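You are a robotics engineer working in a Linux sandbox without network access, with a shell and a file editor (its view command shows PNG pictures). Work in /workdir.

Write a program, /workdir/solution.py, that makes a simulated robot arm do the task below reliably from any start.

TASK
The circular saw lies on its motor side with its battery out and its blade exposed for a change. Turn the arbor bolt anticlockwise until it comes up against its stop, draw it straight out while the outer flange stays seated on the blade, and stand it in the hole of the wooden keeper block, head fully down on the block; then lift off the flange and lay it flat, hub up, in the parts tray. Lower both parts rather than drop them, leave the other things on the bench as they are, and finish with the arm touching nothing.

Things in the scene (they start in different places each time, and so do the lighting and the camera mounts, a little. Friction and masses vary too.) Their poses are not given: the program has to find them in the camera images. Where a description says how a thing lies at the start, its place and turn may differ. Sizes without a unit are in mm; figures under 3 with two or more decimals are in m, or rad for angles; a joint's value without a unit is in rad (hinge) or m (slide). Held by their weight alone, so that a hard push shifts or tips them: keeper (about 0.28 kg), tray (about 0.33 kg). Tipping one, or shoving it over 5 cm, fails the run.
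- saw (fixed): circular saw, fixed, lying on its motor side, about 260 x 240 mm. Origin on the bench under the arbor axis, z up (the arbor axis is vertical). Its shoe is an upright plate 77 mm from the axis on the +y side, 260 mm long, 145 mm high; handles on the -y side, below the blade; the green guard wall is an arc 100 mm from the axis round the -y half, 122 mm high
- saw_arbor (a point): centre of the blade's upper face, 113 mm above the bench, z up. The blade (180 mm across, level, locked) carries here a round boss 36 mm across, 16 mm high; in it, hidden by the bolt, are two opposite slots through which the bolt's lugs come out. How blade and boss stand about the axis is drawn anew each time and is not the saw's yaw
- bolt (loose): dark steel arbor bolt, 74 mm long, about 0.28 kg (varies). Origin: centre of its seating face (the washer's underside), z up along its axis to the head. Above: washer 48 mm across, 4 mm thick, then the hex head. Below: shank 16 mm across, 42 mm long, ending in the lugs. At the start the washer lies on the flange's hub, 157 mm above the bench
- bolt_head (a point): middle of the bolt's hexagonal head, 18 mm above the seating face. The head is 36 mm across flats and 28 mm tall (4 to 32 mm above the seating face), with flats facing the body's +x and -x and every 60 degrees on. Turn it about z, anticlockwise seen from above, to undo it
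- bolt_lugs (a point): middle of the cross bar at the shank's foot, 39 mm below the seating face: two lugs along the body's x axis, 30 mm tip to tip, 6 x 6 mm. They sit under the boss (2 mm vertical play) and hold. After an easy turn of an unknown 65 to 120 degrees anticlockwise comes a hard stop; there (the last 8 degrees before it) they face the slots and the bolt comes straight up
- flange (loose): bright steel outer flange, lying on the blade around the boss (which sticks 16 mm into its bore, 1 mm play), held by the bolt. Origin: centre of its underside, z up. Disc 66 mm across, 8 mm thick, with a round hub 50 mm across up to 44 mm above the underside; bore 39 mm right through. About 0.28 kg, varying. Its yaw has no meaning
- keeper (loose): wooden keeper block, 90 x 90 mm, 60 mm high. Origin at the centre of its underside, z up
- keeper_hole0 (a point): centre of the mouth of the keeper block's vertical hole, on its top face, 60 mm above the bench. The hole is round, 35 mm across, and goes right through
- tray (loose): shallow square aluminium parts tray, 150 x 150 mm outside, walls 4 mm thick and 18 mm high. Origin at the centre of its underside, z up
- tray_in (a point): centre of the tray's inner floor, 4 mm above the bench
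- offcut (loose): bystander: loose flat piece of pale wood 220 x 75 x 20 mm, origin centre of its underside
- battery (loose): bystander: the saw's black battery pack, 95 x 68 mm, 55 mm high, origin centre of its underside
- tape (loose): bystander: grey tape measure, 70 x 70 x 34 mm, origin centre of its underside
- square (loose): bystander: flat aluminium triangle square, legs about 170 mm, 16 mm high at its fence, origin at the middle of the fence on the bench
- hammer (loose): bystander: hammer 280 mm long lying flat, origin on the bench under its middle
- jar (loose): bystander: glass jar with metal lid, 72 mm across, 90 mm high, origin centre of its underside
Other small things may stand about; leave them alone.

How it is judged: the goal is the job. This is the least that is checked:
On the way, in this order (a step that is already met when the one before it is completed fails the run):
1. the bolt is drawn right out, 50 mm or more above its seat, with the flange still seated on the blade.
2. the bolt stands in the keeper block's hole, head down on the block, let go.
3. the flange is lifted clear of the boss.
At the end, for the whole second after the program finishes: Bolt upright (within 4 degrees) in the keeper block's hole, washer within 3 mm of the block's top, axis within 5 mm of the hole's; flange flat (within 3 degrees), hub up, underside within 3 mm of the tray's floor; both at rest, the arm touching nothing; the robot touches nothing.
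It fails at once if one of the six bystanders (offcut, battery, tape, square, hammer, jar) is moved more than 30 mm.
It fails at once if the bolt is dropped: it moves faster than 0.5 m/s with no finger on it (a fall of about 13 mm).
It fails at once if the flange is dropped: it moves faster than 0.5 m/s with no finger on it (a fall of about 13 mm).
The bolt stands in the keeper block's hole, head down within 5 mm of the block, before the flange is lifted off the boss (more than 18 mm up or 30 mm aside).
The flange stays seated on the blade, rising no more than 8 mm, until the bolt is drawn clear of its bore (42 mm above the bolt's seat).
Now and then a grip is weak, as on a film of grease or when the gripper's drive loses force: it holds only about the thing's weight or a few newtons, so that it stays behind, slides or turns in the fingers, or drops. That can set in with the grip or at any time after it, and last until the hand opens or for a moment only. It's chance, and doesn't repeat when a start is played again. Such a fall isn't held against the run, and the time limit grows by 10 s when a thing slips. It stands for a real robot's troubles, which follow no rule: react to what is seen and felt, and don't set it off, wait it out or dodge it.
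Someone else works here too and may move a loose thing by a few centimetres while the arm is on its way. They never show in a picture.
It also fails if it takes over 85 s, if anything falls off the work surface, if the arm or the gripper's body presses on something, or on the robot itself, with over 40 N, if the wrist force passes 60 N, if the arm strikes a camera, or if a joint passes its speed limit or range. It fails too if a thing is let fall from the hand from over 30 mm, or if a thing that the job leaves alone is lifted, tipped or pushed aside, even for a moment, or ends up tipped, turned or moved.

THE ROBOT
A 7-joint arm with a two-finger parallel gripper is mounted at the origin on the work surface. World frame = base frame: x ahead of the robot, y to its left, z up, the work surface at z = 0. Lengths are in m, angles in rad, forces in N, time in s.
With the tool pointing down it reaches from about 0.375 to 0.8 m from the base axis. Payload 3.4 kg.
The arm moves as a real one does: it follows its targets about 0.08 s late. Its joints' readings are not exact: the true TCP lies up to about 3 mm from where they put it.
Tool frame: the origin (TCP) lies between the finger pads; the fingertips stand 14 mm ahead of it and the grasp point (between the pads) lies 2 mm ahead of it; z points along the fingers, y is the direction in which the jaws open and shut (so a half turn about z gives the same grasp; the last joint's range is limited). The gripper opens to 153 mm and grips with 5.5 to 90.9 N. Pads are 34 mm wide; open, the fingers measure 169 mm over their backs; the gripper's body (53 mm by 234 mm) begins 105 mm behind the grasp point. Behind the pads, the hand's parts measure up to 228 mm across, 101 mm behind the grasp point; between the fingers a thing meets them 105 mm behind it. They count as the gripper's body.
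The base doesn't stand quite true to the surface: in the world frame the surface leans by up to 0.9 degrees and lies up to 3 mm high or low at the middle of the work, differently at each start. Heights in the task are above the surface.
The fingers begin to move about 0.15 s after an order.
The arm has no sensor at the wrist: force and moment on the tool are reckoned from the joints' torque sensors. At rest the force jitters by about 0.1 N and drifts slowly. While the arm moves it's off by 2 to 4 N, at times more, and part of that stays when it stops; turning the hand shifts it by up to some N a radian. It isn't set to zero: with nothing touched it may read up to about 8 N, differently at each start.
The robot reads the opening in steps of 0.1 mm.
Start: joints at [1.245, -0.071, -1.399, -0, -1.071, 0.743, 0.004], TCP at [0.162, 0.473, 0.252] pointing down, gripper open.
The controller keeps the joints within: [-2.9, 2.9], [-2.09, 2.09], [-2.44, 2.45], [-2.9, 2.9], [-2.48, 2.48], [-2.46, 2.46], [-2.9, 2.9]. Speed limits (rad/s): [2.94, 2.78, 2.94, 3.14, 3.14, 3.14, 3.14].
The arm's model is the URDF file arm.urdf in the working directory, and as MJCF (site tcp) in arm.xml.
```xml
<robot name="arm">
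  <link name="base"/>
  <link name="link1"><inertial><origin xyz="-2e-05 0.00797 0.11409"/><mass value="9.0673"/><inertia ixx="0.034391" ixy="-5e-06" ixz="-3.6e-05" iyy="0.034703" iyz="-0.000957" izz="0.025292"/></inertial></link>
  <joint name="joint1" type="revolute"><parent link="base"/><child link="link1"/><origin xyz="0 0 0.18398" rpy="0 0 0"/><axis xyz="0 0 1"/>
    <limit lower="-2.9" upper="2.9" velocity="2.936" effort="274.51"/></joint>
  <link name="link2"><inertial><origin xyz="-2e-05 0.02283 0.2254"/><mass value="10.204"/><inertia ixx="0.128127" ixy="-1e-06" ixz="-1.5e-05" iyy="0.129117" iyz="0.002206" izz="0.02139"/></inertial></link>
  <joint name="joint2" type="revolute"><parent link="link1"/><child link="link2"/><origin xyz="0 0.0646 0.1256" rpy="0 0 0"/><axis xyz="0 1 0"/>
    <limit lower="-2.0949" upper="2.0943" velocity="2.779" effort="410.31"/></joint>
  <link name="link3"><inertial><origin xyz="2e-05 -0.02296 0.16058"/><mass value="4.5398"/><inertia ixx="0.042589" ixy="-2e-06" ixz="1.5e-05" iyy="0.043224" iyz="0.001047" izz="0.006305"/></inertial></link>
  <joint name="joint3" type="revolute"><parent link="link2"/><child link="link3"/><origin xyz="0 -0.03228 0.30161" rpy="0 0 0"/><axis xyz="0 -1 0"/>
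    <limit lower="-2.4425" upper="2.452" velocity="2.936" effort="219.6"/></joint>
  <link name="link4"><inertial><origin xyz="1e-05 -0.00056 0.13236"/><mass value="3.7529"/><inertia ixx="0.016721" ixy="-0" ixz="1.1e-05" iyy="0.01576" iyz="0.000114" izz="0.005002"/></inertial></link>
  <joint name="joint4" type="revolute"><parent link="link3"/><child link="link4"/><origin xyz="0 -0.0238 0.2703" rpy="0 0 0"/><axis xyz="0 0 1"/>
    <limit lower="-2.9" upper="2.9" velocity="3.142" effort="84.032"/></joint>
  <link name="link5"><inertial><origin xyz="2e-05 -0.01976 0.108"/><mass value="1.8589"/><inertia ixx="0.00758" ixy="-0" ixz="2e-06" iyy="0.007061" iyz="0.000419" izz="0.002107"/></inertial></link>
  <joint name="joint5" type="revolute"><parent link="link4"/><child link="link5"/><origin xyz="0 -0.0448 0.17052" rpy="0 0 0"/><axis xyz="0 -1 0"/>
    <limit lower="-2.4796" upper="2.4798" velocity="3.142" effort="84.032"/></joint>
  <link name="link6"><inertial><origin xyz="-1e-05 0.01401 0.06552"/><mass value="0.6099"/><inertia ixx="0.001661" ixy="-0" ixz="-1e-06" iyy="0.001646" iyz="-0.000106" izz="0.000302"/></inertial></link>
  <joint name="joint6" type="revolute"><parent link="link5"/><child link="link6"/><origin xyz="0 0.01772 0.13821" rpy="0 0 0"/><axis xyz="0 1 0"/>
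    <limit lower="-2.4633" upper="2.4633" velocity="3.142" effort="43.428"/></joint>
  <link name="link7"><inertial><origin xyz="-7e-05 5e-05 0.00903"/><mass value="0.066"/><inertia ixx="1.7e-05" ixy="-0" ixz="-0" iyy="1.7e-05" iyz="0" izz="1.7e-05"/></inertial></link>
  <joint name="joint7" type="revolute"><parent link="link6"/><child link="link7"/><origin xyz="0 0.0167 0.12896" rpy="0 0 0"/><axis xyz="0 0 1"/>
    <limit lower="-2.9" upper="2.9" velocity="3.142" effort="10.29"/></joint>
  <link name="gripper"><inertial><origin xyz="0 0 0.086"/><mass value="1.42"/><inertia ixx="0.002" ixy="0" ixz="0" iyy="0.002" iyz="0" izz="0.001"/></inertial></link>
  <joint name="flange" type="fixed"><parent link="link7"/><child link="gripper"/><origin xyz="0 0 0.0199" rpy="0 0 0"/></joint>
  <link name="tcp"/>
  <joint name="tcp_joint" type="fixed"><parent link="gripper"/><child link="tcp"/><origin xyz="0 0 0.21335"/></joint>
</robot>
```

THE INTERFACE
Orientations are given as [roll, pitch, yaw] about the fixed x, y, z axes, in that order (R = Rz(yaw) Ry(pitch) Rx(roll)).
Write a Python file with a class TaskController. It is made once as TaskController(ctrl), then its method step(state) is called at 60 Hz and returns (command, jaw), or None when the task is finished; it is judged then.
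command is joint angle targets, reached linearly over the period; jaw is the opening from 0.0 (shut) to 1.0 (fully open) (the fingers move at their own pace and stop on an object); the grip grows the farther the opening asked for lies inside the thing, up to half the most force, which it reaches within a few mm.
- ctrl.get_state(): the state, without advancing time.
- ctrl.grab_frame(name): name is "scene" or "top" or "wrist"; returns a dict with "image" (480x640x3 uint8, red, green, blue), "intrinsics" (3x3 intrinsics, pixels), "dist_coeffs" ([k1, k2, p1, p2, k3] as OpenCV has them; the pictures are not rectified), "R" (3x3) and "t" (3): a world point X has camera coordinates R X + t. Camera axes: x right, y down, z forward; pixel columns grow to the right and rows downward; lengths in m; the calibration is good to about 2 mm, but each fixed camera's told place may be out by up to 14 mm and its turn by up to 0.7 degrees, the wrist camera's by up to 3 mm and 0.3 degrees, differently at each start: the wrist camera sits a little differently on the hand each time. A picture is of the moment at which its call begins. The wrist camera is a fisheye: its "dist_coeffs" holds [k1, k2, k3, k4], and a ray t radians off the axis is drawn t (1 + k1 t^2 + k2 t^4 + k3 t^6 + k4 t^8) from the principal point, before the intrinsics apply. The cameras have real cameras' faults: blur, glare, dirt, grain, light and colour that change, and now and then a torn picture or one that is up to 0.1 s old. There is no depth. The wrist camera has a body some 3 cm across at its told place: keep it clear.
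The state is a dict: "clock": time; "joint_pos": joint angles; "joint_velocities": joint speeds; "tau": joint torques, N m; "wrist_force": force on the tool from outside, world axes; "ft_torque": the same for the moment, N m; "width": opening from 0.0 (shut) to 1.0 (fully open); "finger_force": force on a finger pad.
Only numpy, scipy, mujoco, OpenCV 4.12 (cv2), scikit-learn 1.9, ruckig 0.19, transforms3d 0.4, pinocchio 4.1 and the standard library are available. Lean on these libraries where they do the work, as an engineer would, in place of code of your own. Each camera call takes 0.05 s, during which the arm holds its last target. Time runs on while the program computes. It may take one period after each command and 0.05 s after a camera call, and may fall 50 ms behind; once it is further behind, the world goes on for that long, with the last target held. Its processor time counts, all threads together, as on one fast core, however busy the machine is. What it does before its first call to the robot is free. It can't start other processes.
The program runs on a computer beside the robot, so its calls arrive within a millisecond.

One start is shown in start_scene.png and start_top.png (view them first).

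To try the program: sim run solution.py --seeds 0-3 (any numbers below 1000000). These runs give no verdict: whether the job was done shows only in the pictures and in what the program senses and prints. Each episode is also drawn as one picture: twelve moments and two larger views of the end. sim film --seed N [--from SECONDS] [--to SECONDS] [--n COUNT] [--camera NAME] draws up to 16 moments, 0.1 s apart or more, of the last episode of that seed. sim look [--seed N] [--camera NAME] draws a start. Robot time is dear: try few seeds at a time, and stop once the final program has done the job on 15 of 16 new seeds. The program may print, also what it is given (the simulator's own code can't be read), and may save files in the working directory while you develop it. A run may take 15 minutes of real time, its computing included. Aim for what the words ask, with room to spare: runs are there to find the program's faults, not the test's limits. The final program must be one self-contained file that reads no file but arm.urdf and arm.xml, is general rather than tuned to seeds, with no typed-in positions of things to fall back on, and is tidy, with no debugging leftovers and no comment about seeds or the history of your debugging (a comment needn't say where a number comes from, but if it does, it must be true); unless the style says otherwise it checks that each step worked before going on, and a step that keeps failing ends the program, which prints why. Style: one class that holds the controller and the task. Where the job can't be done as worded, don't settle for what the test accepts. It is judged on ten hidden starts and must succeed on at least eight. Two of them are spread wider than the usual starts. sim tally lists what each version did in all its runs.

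View /workdir/start_scene.png

View /workdir/start_top.png

```bash
cd /workdir; ls -la; cat arm.xml; sim --help; nproc; python -V
```

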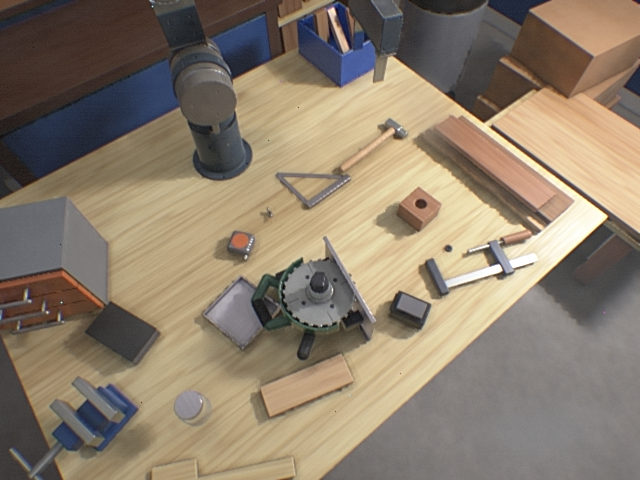

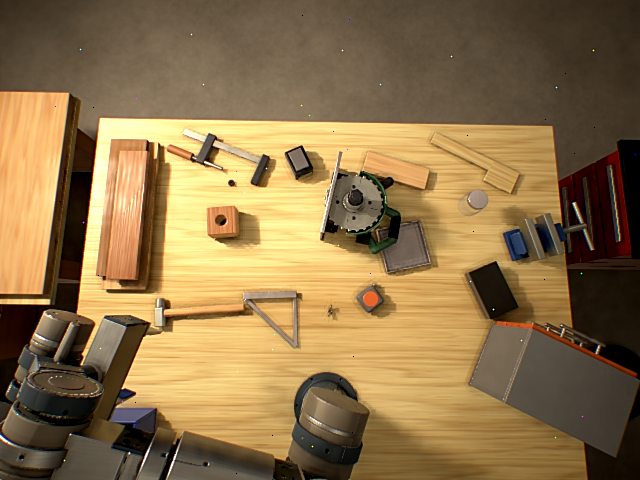

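```text
total 828
drwxr-xr-x  3 agent agent   4096 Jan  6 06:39 .
drwxr-xr-x 23 root  root    4096 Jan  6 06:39 ..
-rw-r--r--  1 agent agent   3488 Jan  1  1970 arm.urdf
-rw-r--r--  1 agent agent   2423 Jan  1  1970 arm.xml
drwxr-xr-x  2 agent agent   4096 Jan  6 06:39 pics
-rw-r--r--  1 agent agent 444668 Jan  1  1970 start_scene.png
-rw-r--r--  1 agent agent 379150 Jan  1  1970 start_top.png
<mujoco model="arm">
  <compiler angle="radian" eulerseq="XYZ"/>
  <worldbody>
    <body name="link1" pos="0 0 0.18398" euler="0 0 0">
      <joint name="joint1" axis="0 0 1" range="-2.9 2.9" armature="11.5"/>
      <inertial pos="-2e-05 0.00797 0.11409" mass="9.0673" fullinertia="0.034391 0.034703 0.025292 -5e-06 -3.6e-05 -0.000957"/>
      <body name="link2" pos="0 0.0646 0.1256" euler="0 0 0">
        <joint name="joint2" axis="0 1 0" range="-2.0949 2.0943" armature="19.7"/>
        <inertial pos="-2e-05 0.02283 0.2254" mass="10.204" fullinertia="0.128127 0.129117 0.02139 -1e-06 -1.5e-05 0.002206"/>
        <body name="link3" pos="0 -0.03228 0.30161" euler="0 0 0">
          <joint name="joint3" axis="0 -1 0" range="-2.4425 2.452" armature="10.8"/>
          <inertial pos="2e-05 -0.02296 0.16058" mass="4.5398" fullinertia="0.042589 0.043224 0.006305 -2e-06 1.5e-05 0.001047"/>
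          <body name="link4" pos="0 -0.0238 0.2703" euler="0 0 0">
            <joint name="joint4" axis="0 0 1" range="-2.9 2.9" armature="1.33"/>
            <inertial pos="1e-05 -0.00056 0.13236" mass="3.7529" fullinertia="0.016721 0.01576 0.005002 -0 1.1e-05 0.000114"/>
            <body name="link5" pos="0 -0.0448 0.17052" euler="0 0 0">
              <joint name="joint5" axis="0 -1 0" range="-2.4796 2.4798" armature="0.683"/>
              <inertial pos="2e-05 -0.01976 0.108" mass="1.8589" fullinertia="0.00758 0.007061 0.002107 -0 2e-06 0.000419"/>
              <body name="link6" pos="0 0.01772 0.13821" euler="0 0 0">
                <joint name="joint6" axis="0 1 0" range="-2.4633 2.4633" armature="0.244"/>
                <inertial pos="-1e-05 0.01401 0.06552" mass="0.6099" fullinertia="0.001661 0.001646 0.000302 -0 -1e-06 -0.000106"/>
                <body name="link7" pos="0 0.0167 0.12896" euler="0 0 0">
                  <joint name="joint7" axis="0 0 1" range="-2.9 2.9" armature="0.0309"/>
                  <inertial pos="-7e-05 5e-05 0.00903" mass="0.066" fullinertia="1.7e-05 1.7e-05 1.7e-05 -0 -0 0"/>
                  <body name="gripper" pos="0 0 0.0199" euler="0 0 0">
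                    <inertial pos="0 0 0.086" mass="1.42" diaginertia="0.002 0.002 0.001"/>
                    <site name="tcp" pos="0 0 0.21335"/>
                  </body>
                </body>
              </body>
            </body>
          </body>
        </body>
      </body>
    </body>
  </worldbody>
</mujoco>usage: sim [-h] {run,look,film,tally} ...

positional arguments:
  {run,look,film,tally}

options:
  -h, --help            show this help message and exit
4
Python 3.13.15
```

```bash
cd /workdir; for c in run look film tally; do sim $c --help; done; sim look --seed 1; sim look --seed 1 --camera wrist; ls pics; sim tally
```

```text
usage: sim run [-h] [--seeds SEEDS] [--film] program

positional arguments:
  program

options:
  -h, --help     show this help message and exit
  --seeds SEEDS
  --film
usage: sim look [-h] [--seed SEED] [--camera CAMERA]

options:
  -h, --help       show this help message and exit
  --seed SEED
  --camera CAMERA
usage: sim film [-h] [--seed SEED] [--from START] [--to STOP] [--n N]
                [--camera CAMERA]

options:
  -h, --help       show this help message and exit
  --seed SEED
  --from START
  --to STOP
  --n N
  --camera CAMERA
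usage: sim tally [-h] [program]

positional arguments:
  program

options:
  -h, --help  show this help message and exit
picture: /workdir/pics/look_1.png
picture: /workdir/pics/look_2.png
look_1.png
look_2.png
no runs yet
```

View /workdir/pics/look_1.png

View /workdir/pics/look_2.png

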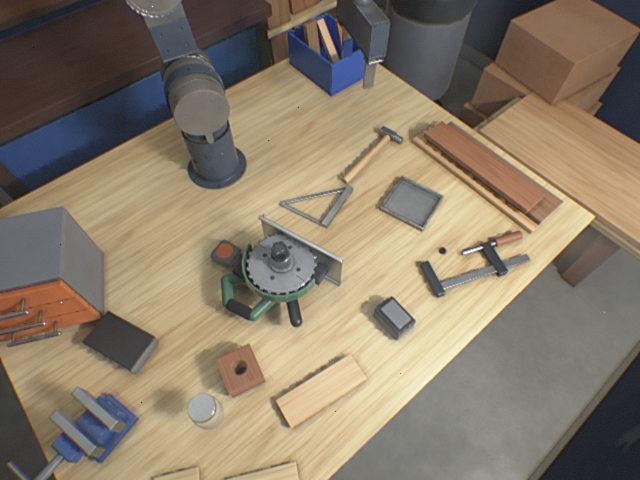

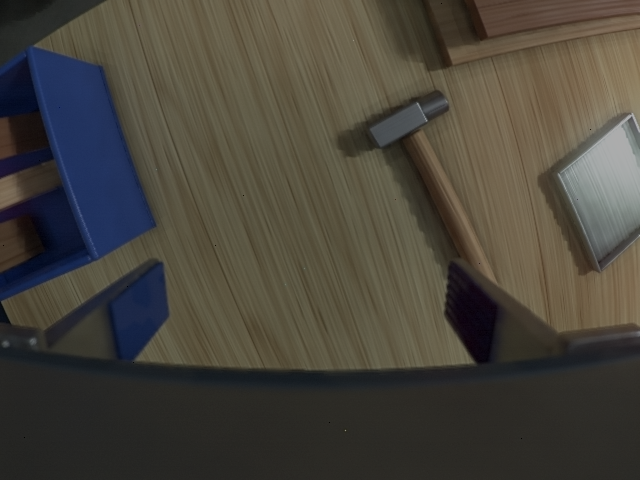

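```bash
cd /workdir; for s in 2 3 4 5 6 7 8 9 10 11 12 13; do sim look --seed $s --camera top; done; python -c "
import cv2,numpy as np
im=[cv2.imread(f'pics/look_{i}.png') for i in range(3,15)]
print(im[0].shape)
cv2.imwrite('m.png',np.vstack([np.hstack([i[60:420] for i in im[k*3:k*3+3]]) for k in range(4)]))"
```

View /workdir/m.png

```text
picture: /workdir/pics/look_3.png
picture: /workdir/pics/look_4.png
picture: /workdir/pics/look_5.png
picture: /workdir/pics/look_6.png
picture: /workdir/pics/look_7.png
picture: /workdir/pics/look_8.png
picture: /workdir/pics/look_9.png
picture: /workdir/pics/look_10.png
picture: /workdir/pics/look_11.png
picture: /workdir/pics/look_12.png
picture: /workdir/pics/look_13.png
picture: /workdir/pics/look_14.png
(480, 640, 3)
```

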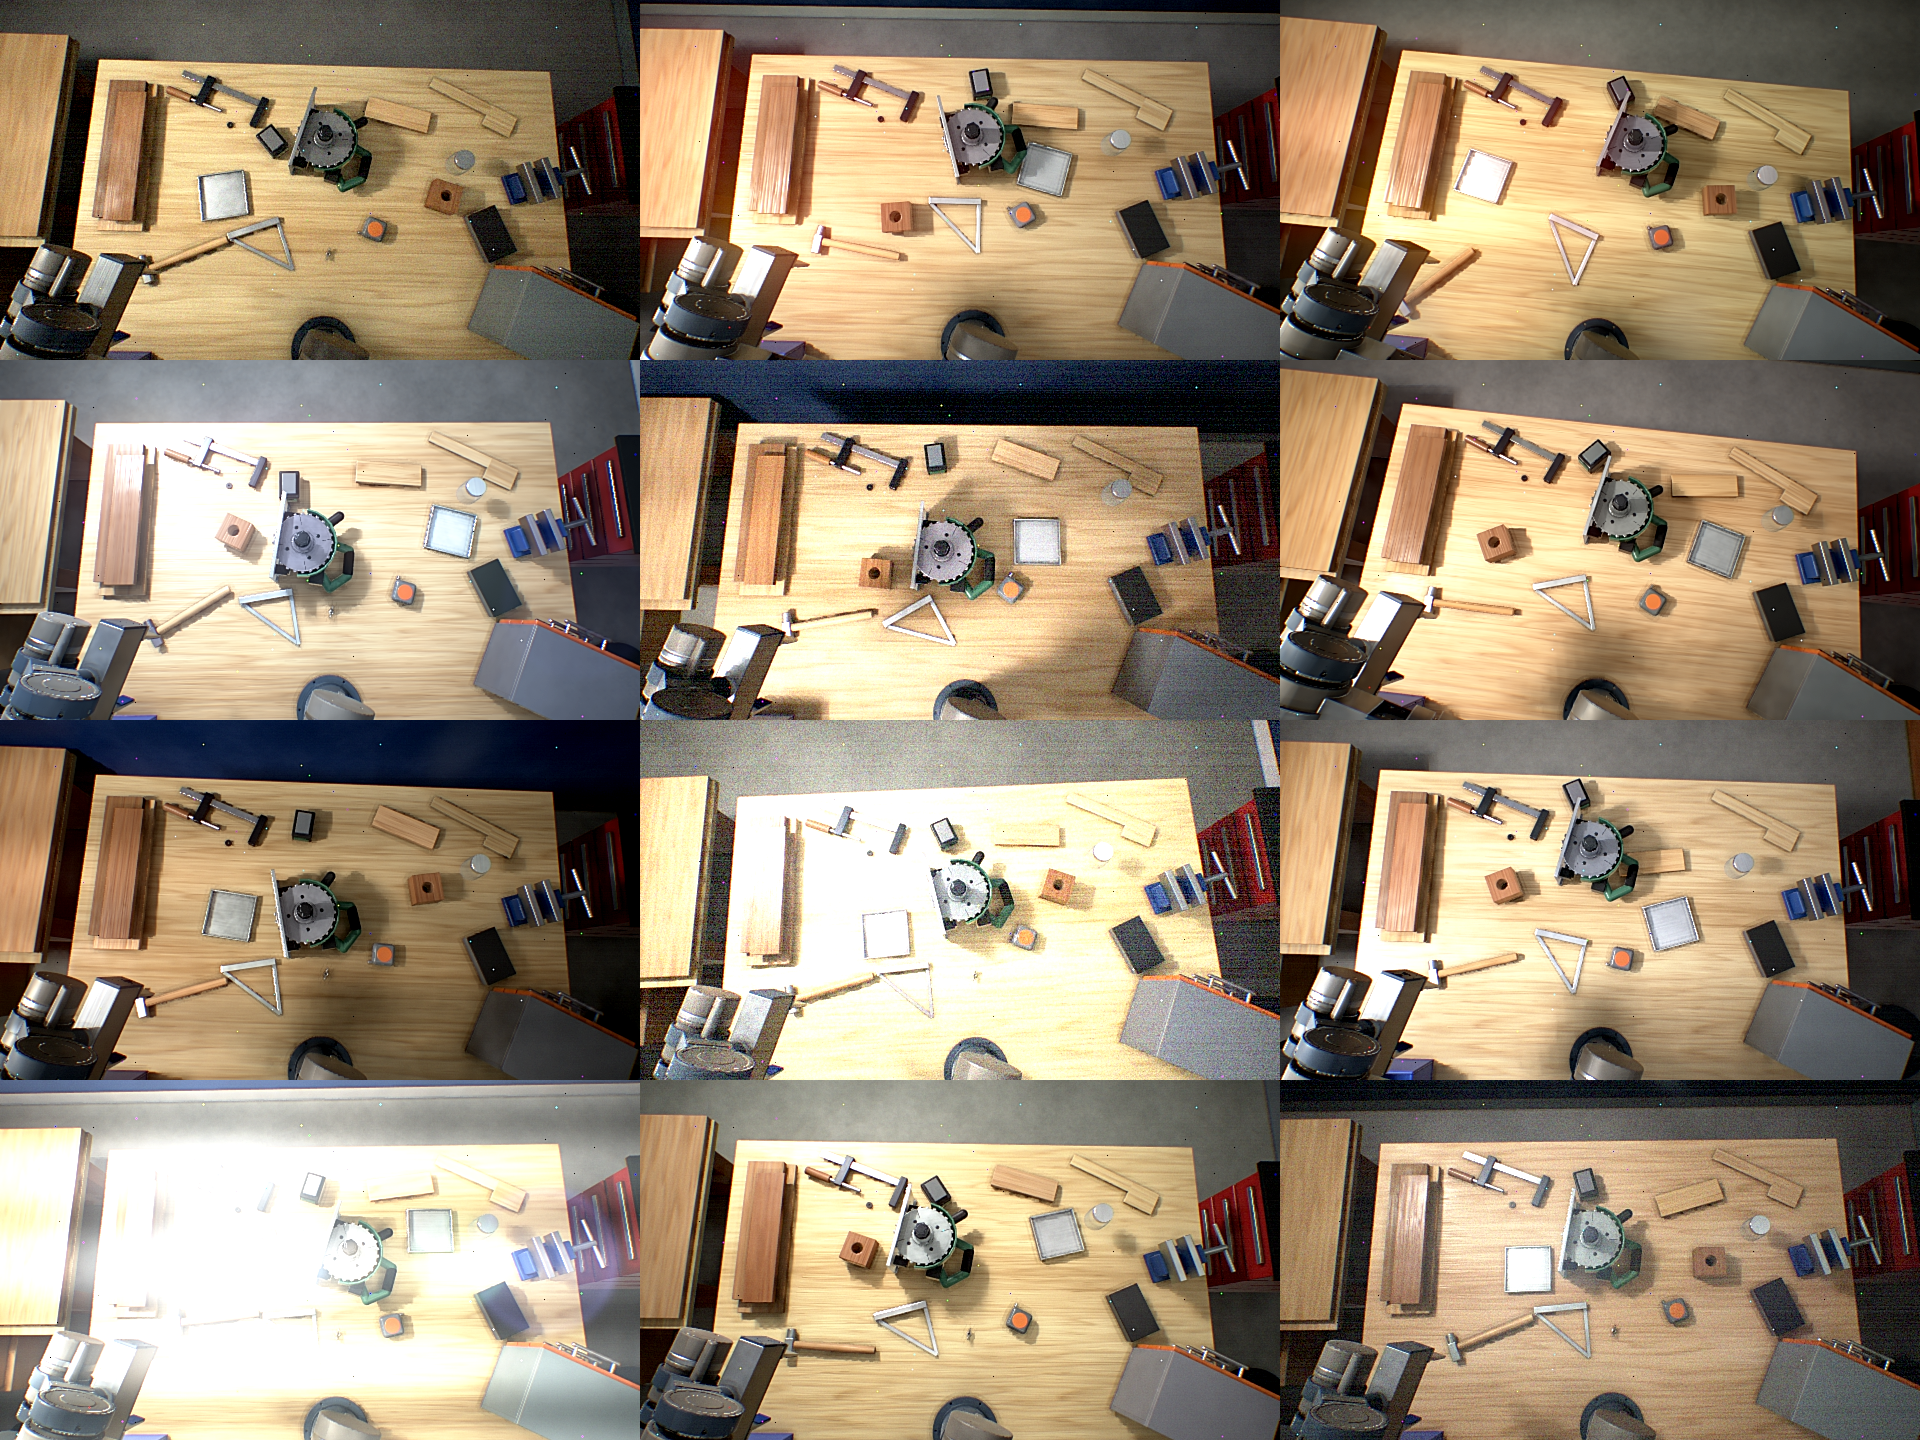

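```bash
cd /workdir; mkdir -p dev data; cat > dev/p0.py <<'E'
import numpy as np, pickle, mujoco, os, sys
np.set_printoptions(precision=4,suppress=True)
class TaskController:
    def __init__(s,ctrl):
        s.c=ctrl; s.n=0
        m=mujoco.MjModel.from_xml_path('arm.xml'); d=mujoco.MjData(m)
        st=ctrl.get_state(); print(st, os.getcwd())
        d.qpos[:]=st['joint_pos']; mujoco.mj_kinematics(m,d)
        p=d.site_xpos[0]; R=d.site_xmat[0].reshape(3,3); print(p,R)
        for n in ('scene','top','wrist'):
            f=ctrl.grab_frame(n); print(n,{k:v for k,v in f.items() if k!='image'}); C=-f['R'].T@f['t']; print('C',C)
        print('cam in tool',R.T@(C-p), R.T@f['R'].T)
    def step(s,st): return None
E
sim run dev/p0.py --seeds 0
```

```text
seed 0: ran (1.45 s)
  peaks (forces smoothed over 0.04 s; joint_speed as a share of its limit): {'wrist_N': 0.03, 'joint_speed': 0.0}
  printed:
    {'clock': 0.0, 'joint_pos': array([ 1.2447, -0.0705, -1.3995,  0.0001, -1.0712,  0.7428,  0.0037]), 'joint_velocities': array([-0.0009, -0.0005, -0.0012, -0.0002,  0.0012,  0.0017, -0.    ]), 'tau': array([  0.4477, -39.099 ,  42.0748,  -1.4273,   2.433 ,   0.8663,
             0.1524]), 'wrist_force': array([ 2.0205,  1.8941, -3.0457]), 'ft_torque': array([ 0.4036, -0.2281,  0.1243]), 'finger_force': 0.0, 'width': 1.0003924133420534} /workdir
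    [0.1618 0.4727 0.2518] [[-0.3238 -0.9461 -0.0005]
     [-0.9461  0.3238 -0.0013]
     [ 0.0015  0.0001 -1.    ]]
    scene {'intrinsics': array([[433.96,   0.  , 319.92],
           [  0.  , 433.46, 238.35],
           [  0.  ,   0.  ,   1.  ]]), 'dist_coeffs': array([-0.0539,  0.0591, -0.0008,  0.0007, -0.0192]), 'R': array([[ 0.6252,  0.7804,  0.0097],
           [ 0.6756, -0.535 , -0.5073],
           [-0.3907,  0.3237, -0.8617]]), 't': array([-0.3304, -0.2557,  1.4898])}
    C [ 0.9614 -0.3612  1.1573]
    top {'intrinsics': array([[387.2,   0. , 323.5],
           [  0. , 387.2, 238.7],
           [  0. ,   0. ,   1. ]]), 'dist_coeffs': array([0., 0., 0., 0., 0.]), 'R': array([[-0.013 , -0.9999, -0.0072],
           [-0.9813,  0.0141, -0.1919],
           [ 0.192 ,  0.0046, -0.9814]]), 't': array([0.0151, 0.5308, 1.1691])}
    C [0.2966 0.0022 1.2493]
    wrist {'intrinsics': array([[419.3,   0. , 319.5],
           [  0. , 419. , 239.5],
           [  0. ,   0. ,   1. ]]), 'dist_coeffs': array([-0.012,  0.   ,  0.   ,  0.   ]), 'R': array([[ 0.946 , -0.3242, -0.    ],
           [-0.3152, -0.9196,  0.2345],
           [-0.076 , -0.2219, -0.9721]]), 't': array([-0.0059,  0.4551,  0.5676])}
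    C [0.1922 0.5426 0.445 ]
    cam in tool [-0.0757 -0.0061 -0.1933] [[ 0.0004  0.9724  0.2331]
     [-1.      0.0004  0.    ]
     [-0.0001 -0.2331  0.9724]]
1 run
```

```bash
cd /workdir; cat > dev/p1.py <<'E'
import numpy as np, pickle, mujoco, os, sys, ruckig, zlib
from scipy.spatial.transform import Rotation
np.set_printoptions(precision=4,suppress=True)
class TaskController:
    def __init__(s,ctrl):
        s.c=ctrl
        s.m=mujoco.MjModel.from_xml_path('arm.xml'); s.d=mujoco.MjData(s.m)
        s.st=ctrl.get_state(); s.q=s.st['joint_pos'].copy(); s.q0=s.q.copy()
        p,R=s.fk(s.q); s.pose=np.r_[p,np.arctan2(-R[1,0],-R[0,0])]
        s.fr=[]; s.log=[]; s.g=s.task()
    def fk(s,q):
        s.d.qpos[:]=q; mujoco.mj_kinematics(s.m,s.d); return s.d.site_xpos[0].copy(), s.d.site_xmat[0].reshape(3,3).copy()
    def ik(s,pose):
        Rt=Rotation.from_euler('xyz',[0,np.pi,pose[3]]).as_matrix(); q=s.q.copy(); J=np.zeros((6,7))
        for i in range(3):
            p,R=s.fk(q); mujoco.mj_comPos(s.m,s.d); mujoco.mj_jacSite(s.m,s.d,J[:3],J[3:],0)
            e=np.r_[pose[:3]-p,Rotation.from_matrix(Rt@R.T).as_rotvec()]
            A=np.vstack([J,[0,0,0,0,1,1*1.0,0]]); 
            q+=np.linalg.solve(A.T@A+1e-6*np.eye(7),A.T@np.r_[e,(s.q0[4]+s.q0[5])-(q[4]+q[5])])
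        s.q=q; return q
    def move(s,goal):
        o=ruckig.Ruckig(4); i=ruckig.InputParameter(4); t=ruckig.Trajectory(4)
        i.current_position=list(s.pose); i.target_position=list(goal); i.max_velocity=[.4,.4,.4,1.5]; i.max_acceleration=[1,1,1,4]; i.max_jerk=[6,6,6,25]; i.synchronization=ruckig.Synchronization.Phase
        o.calculate(i,t)
        for k in range(1,int(t.duration*60)+2):
            s.pose=np.array(t.at_time(min(k/60,t.duration))[0]); s.ik(s.pose); yield
        for k in range(18): yield
    def snap(s,n):
        st=s.c.get_state(); f=s.c.grab_frame(n); f['name']=n; f['q']=st['joint_pos']; s.fr.append(f)
        if n=='wrist':
            p,R=s.fk(st['joint_pos']); print(s.q, st['joint_pos']-s.q, R.T@(-f['R'].T@f['t']-p), st['wrist_force'])
    def task(s):
        s.snap('top'); s.snap('scene')
        for g in ([.46,.22,.40,0.],[.5,0,.40,0],[.46,-.22,.40,0]):
            yield from s.move(g); s.snap('wrist')
        n='data/s_%08x.pkl'%zlib.crc32(s.fr[0]['R'].tobytes()); pickle.dump(s.fr,open(n,'wb')); print(n)
    def step(s,st):
        s.st=st
        try: next(s.g)
        except StopIteration: return None
        return s.q,1.0
E
sim run dev/p1.py --seeds 0,9,10,11 || sim run dev/p1.py --seeds 9-11
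```

```text
seed 0: ran (6.08 s)
  peaks (forces smoothed over 0.04 s; joint_speed as a share of its limit): {'wrist_N': 2.4, 'joint_speed': 0.34}
  printed:
    [ 0.4498  0.0994 -0.9017 -0.     -1.2345  0.906   0.4498] [ 0.002  -0.0027 -0.0066 -0.0002 -0.0002  0.      0.    ] [-0.0757 -0.0062 -0.1933] [ 5.8238  0.0624 -4.6889]
    [ 0.0037  0.0651 -0.938  -0.     -1.2335  0.905   0.0037] [ 0.0026 -0.0002 -0.0005  0.0003 -0.0002  0.0002 -0.    ] [-0.0757 -0.0062 -0.1933] [ 5.6648 -1.5522 -4.3572]
    [-0.4425  0.0994 -0.9017  0.     -1.2345  0.906  -0.4425] [ 0.0027 -0.0006 -0.0006 -0.0003  0.0002 -0.0002 -0.0001] [-0.0757 -0.0062 -0.1933] [ 4.055  -1.5165 -4.936 ]
    data/s_26f51c4f.pkl
seed 9: ran (6.08 s)
  peaks (forces smoothed over 0.04 s; joint_speed as a share of its limit): {'wrist_N': 2.4, 'joint_speed': 0.34}
  printed:
    [ 0.4498  0.0994 -0.9017 -0.     -1.2345  0.906   0.4498] [ 0.002  -0.0027 -0.0063 -0.0002 -0.0002  0.0001 -0.    ] [-0.0757 -0.0061 -0.1933] [-2.7197 -2.1719 -2.8986]
    [ 0.0037  0.0651 -0.938  -0.     -1.2335  0.905   0.0037] [ 0.0026 -0.0002 -0.0005  0.0004 -0.0002  0.0002 -0.    ] [-0.0757 -0.0062 -0.1933] [-1.8227 -0.2617 -1.9461]
    [-0.4425  0.0994 -0.9017 -0.     -1.2345  0.906  -0.4425] [ 0.0027 -0.0006 -0.0006 -0.0003  0.0001 -0.0002 -0.0001] [-0.0757 -0.0062 -0.1933] [-3.6377 -2.0042 -0.0362]
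    data/s_904dd9ff.pkl
seed 10: ran (6.08 s)
  peaks (forces smoothed over 0.04 s; joint_speed as a share of its limit): {'wrist_N': 2.4, 'joint_speed': 0.34}
  printed:
    [ 0.4498  0.0994 -0.9017 -0.     -1.2345  0.906   0.4498] [ 0.002  -0.0027 -0.0066 -0.0002 -0.0002  0.     -0.    ] [-0.0757 -0.0062 -0.1933] [2.4262 4.4245 2.387 ]
    [ 0.0037  0.0651 -0.938  -0.     -1.2335  0.905   0.0037] [ 0.0026 -0.0002 -0.0005  0.0004 -0.0002  0.0002 -0.    ] [-0.0757 -0.0061 -0.1933] [1.921  4.5013 3.2196]
    [-0.4425  0.0994 -0.9017  0.     -1.2345  0.906  -0.4425] [ 0.0027 -0.0006 -0.0006 -0.0002  0.0002 -0.0002 -0.0001] [-0.0757 -0.0062 -0.1933] [1.5997 4.6206 1.947 ]
    data/s_c4dbecfd.pkl
seed 11: ran (6.08 s)
  peaks (forces smoothed over 0.04 s; joint_speed as a share of its limit): {'wrist_N': 2.4, 'joint_speed': 0.34}
  printed:
    [ 0.4498  0.0994 -0.9017 -0.     -1.2345  0.906   0.4498] [ 0.002  -0.0027 -0.0065 -0.0002 -0.0002  0.      0.    ] [-0.0757 -0.0061 -0.1933] [-3.7266  1.0539 -0.185 ]
    [ 0.0037  0.0651 -0.938   0.     -1.2335  0.905   0.0037] [ 0.0026 -0.0002 -0.0005  0.0004 -0.0002  0.0002 -0.    ] [-0.0757 -0.0062 -0.1933] [-2.6204  1.7334 -0.8676]
    [-0.4425  0.0994 -0.9017  0.     -1.2345  0.906  -0.4425] [ 0.0027 -0.0006 -0.0006 -0.0003  0.0002 -0.0002 -0.0001] [-0.0757 -0.0061 -0.1933] [-1.7201  1.1584 -1.2858]
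    data/s_f61b9bac.pkl
seed 0 drawn, picture: /workdir/pics/film_5_0.png
seed 9 drawn, picture: /workdir/pics/film_5_9.png
seed 10 drawn, picture: /workdir/pics/film_5_10.png
seed 11 drawn, picture: /workdir/pics/film_5_11.png
4 run
```

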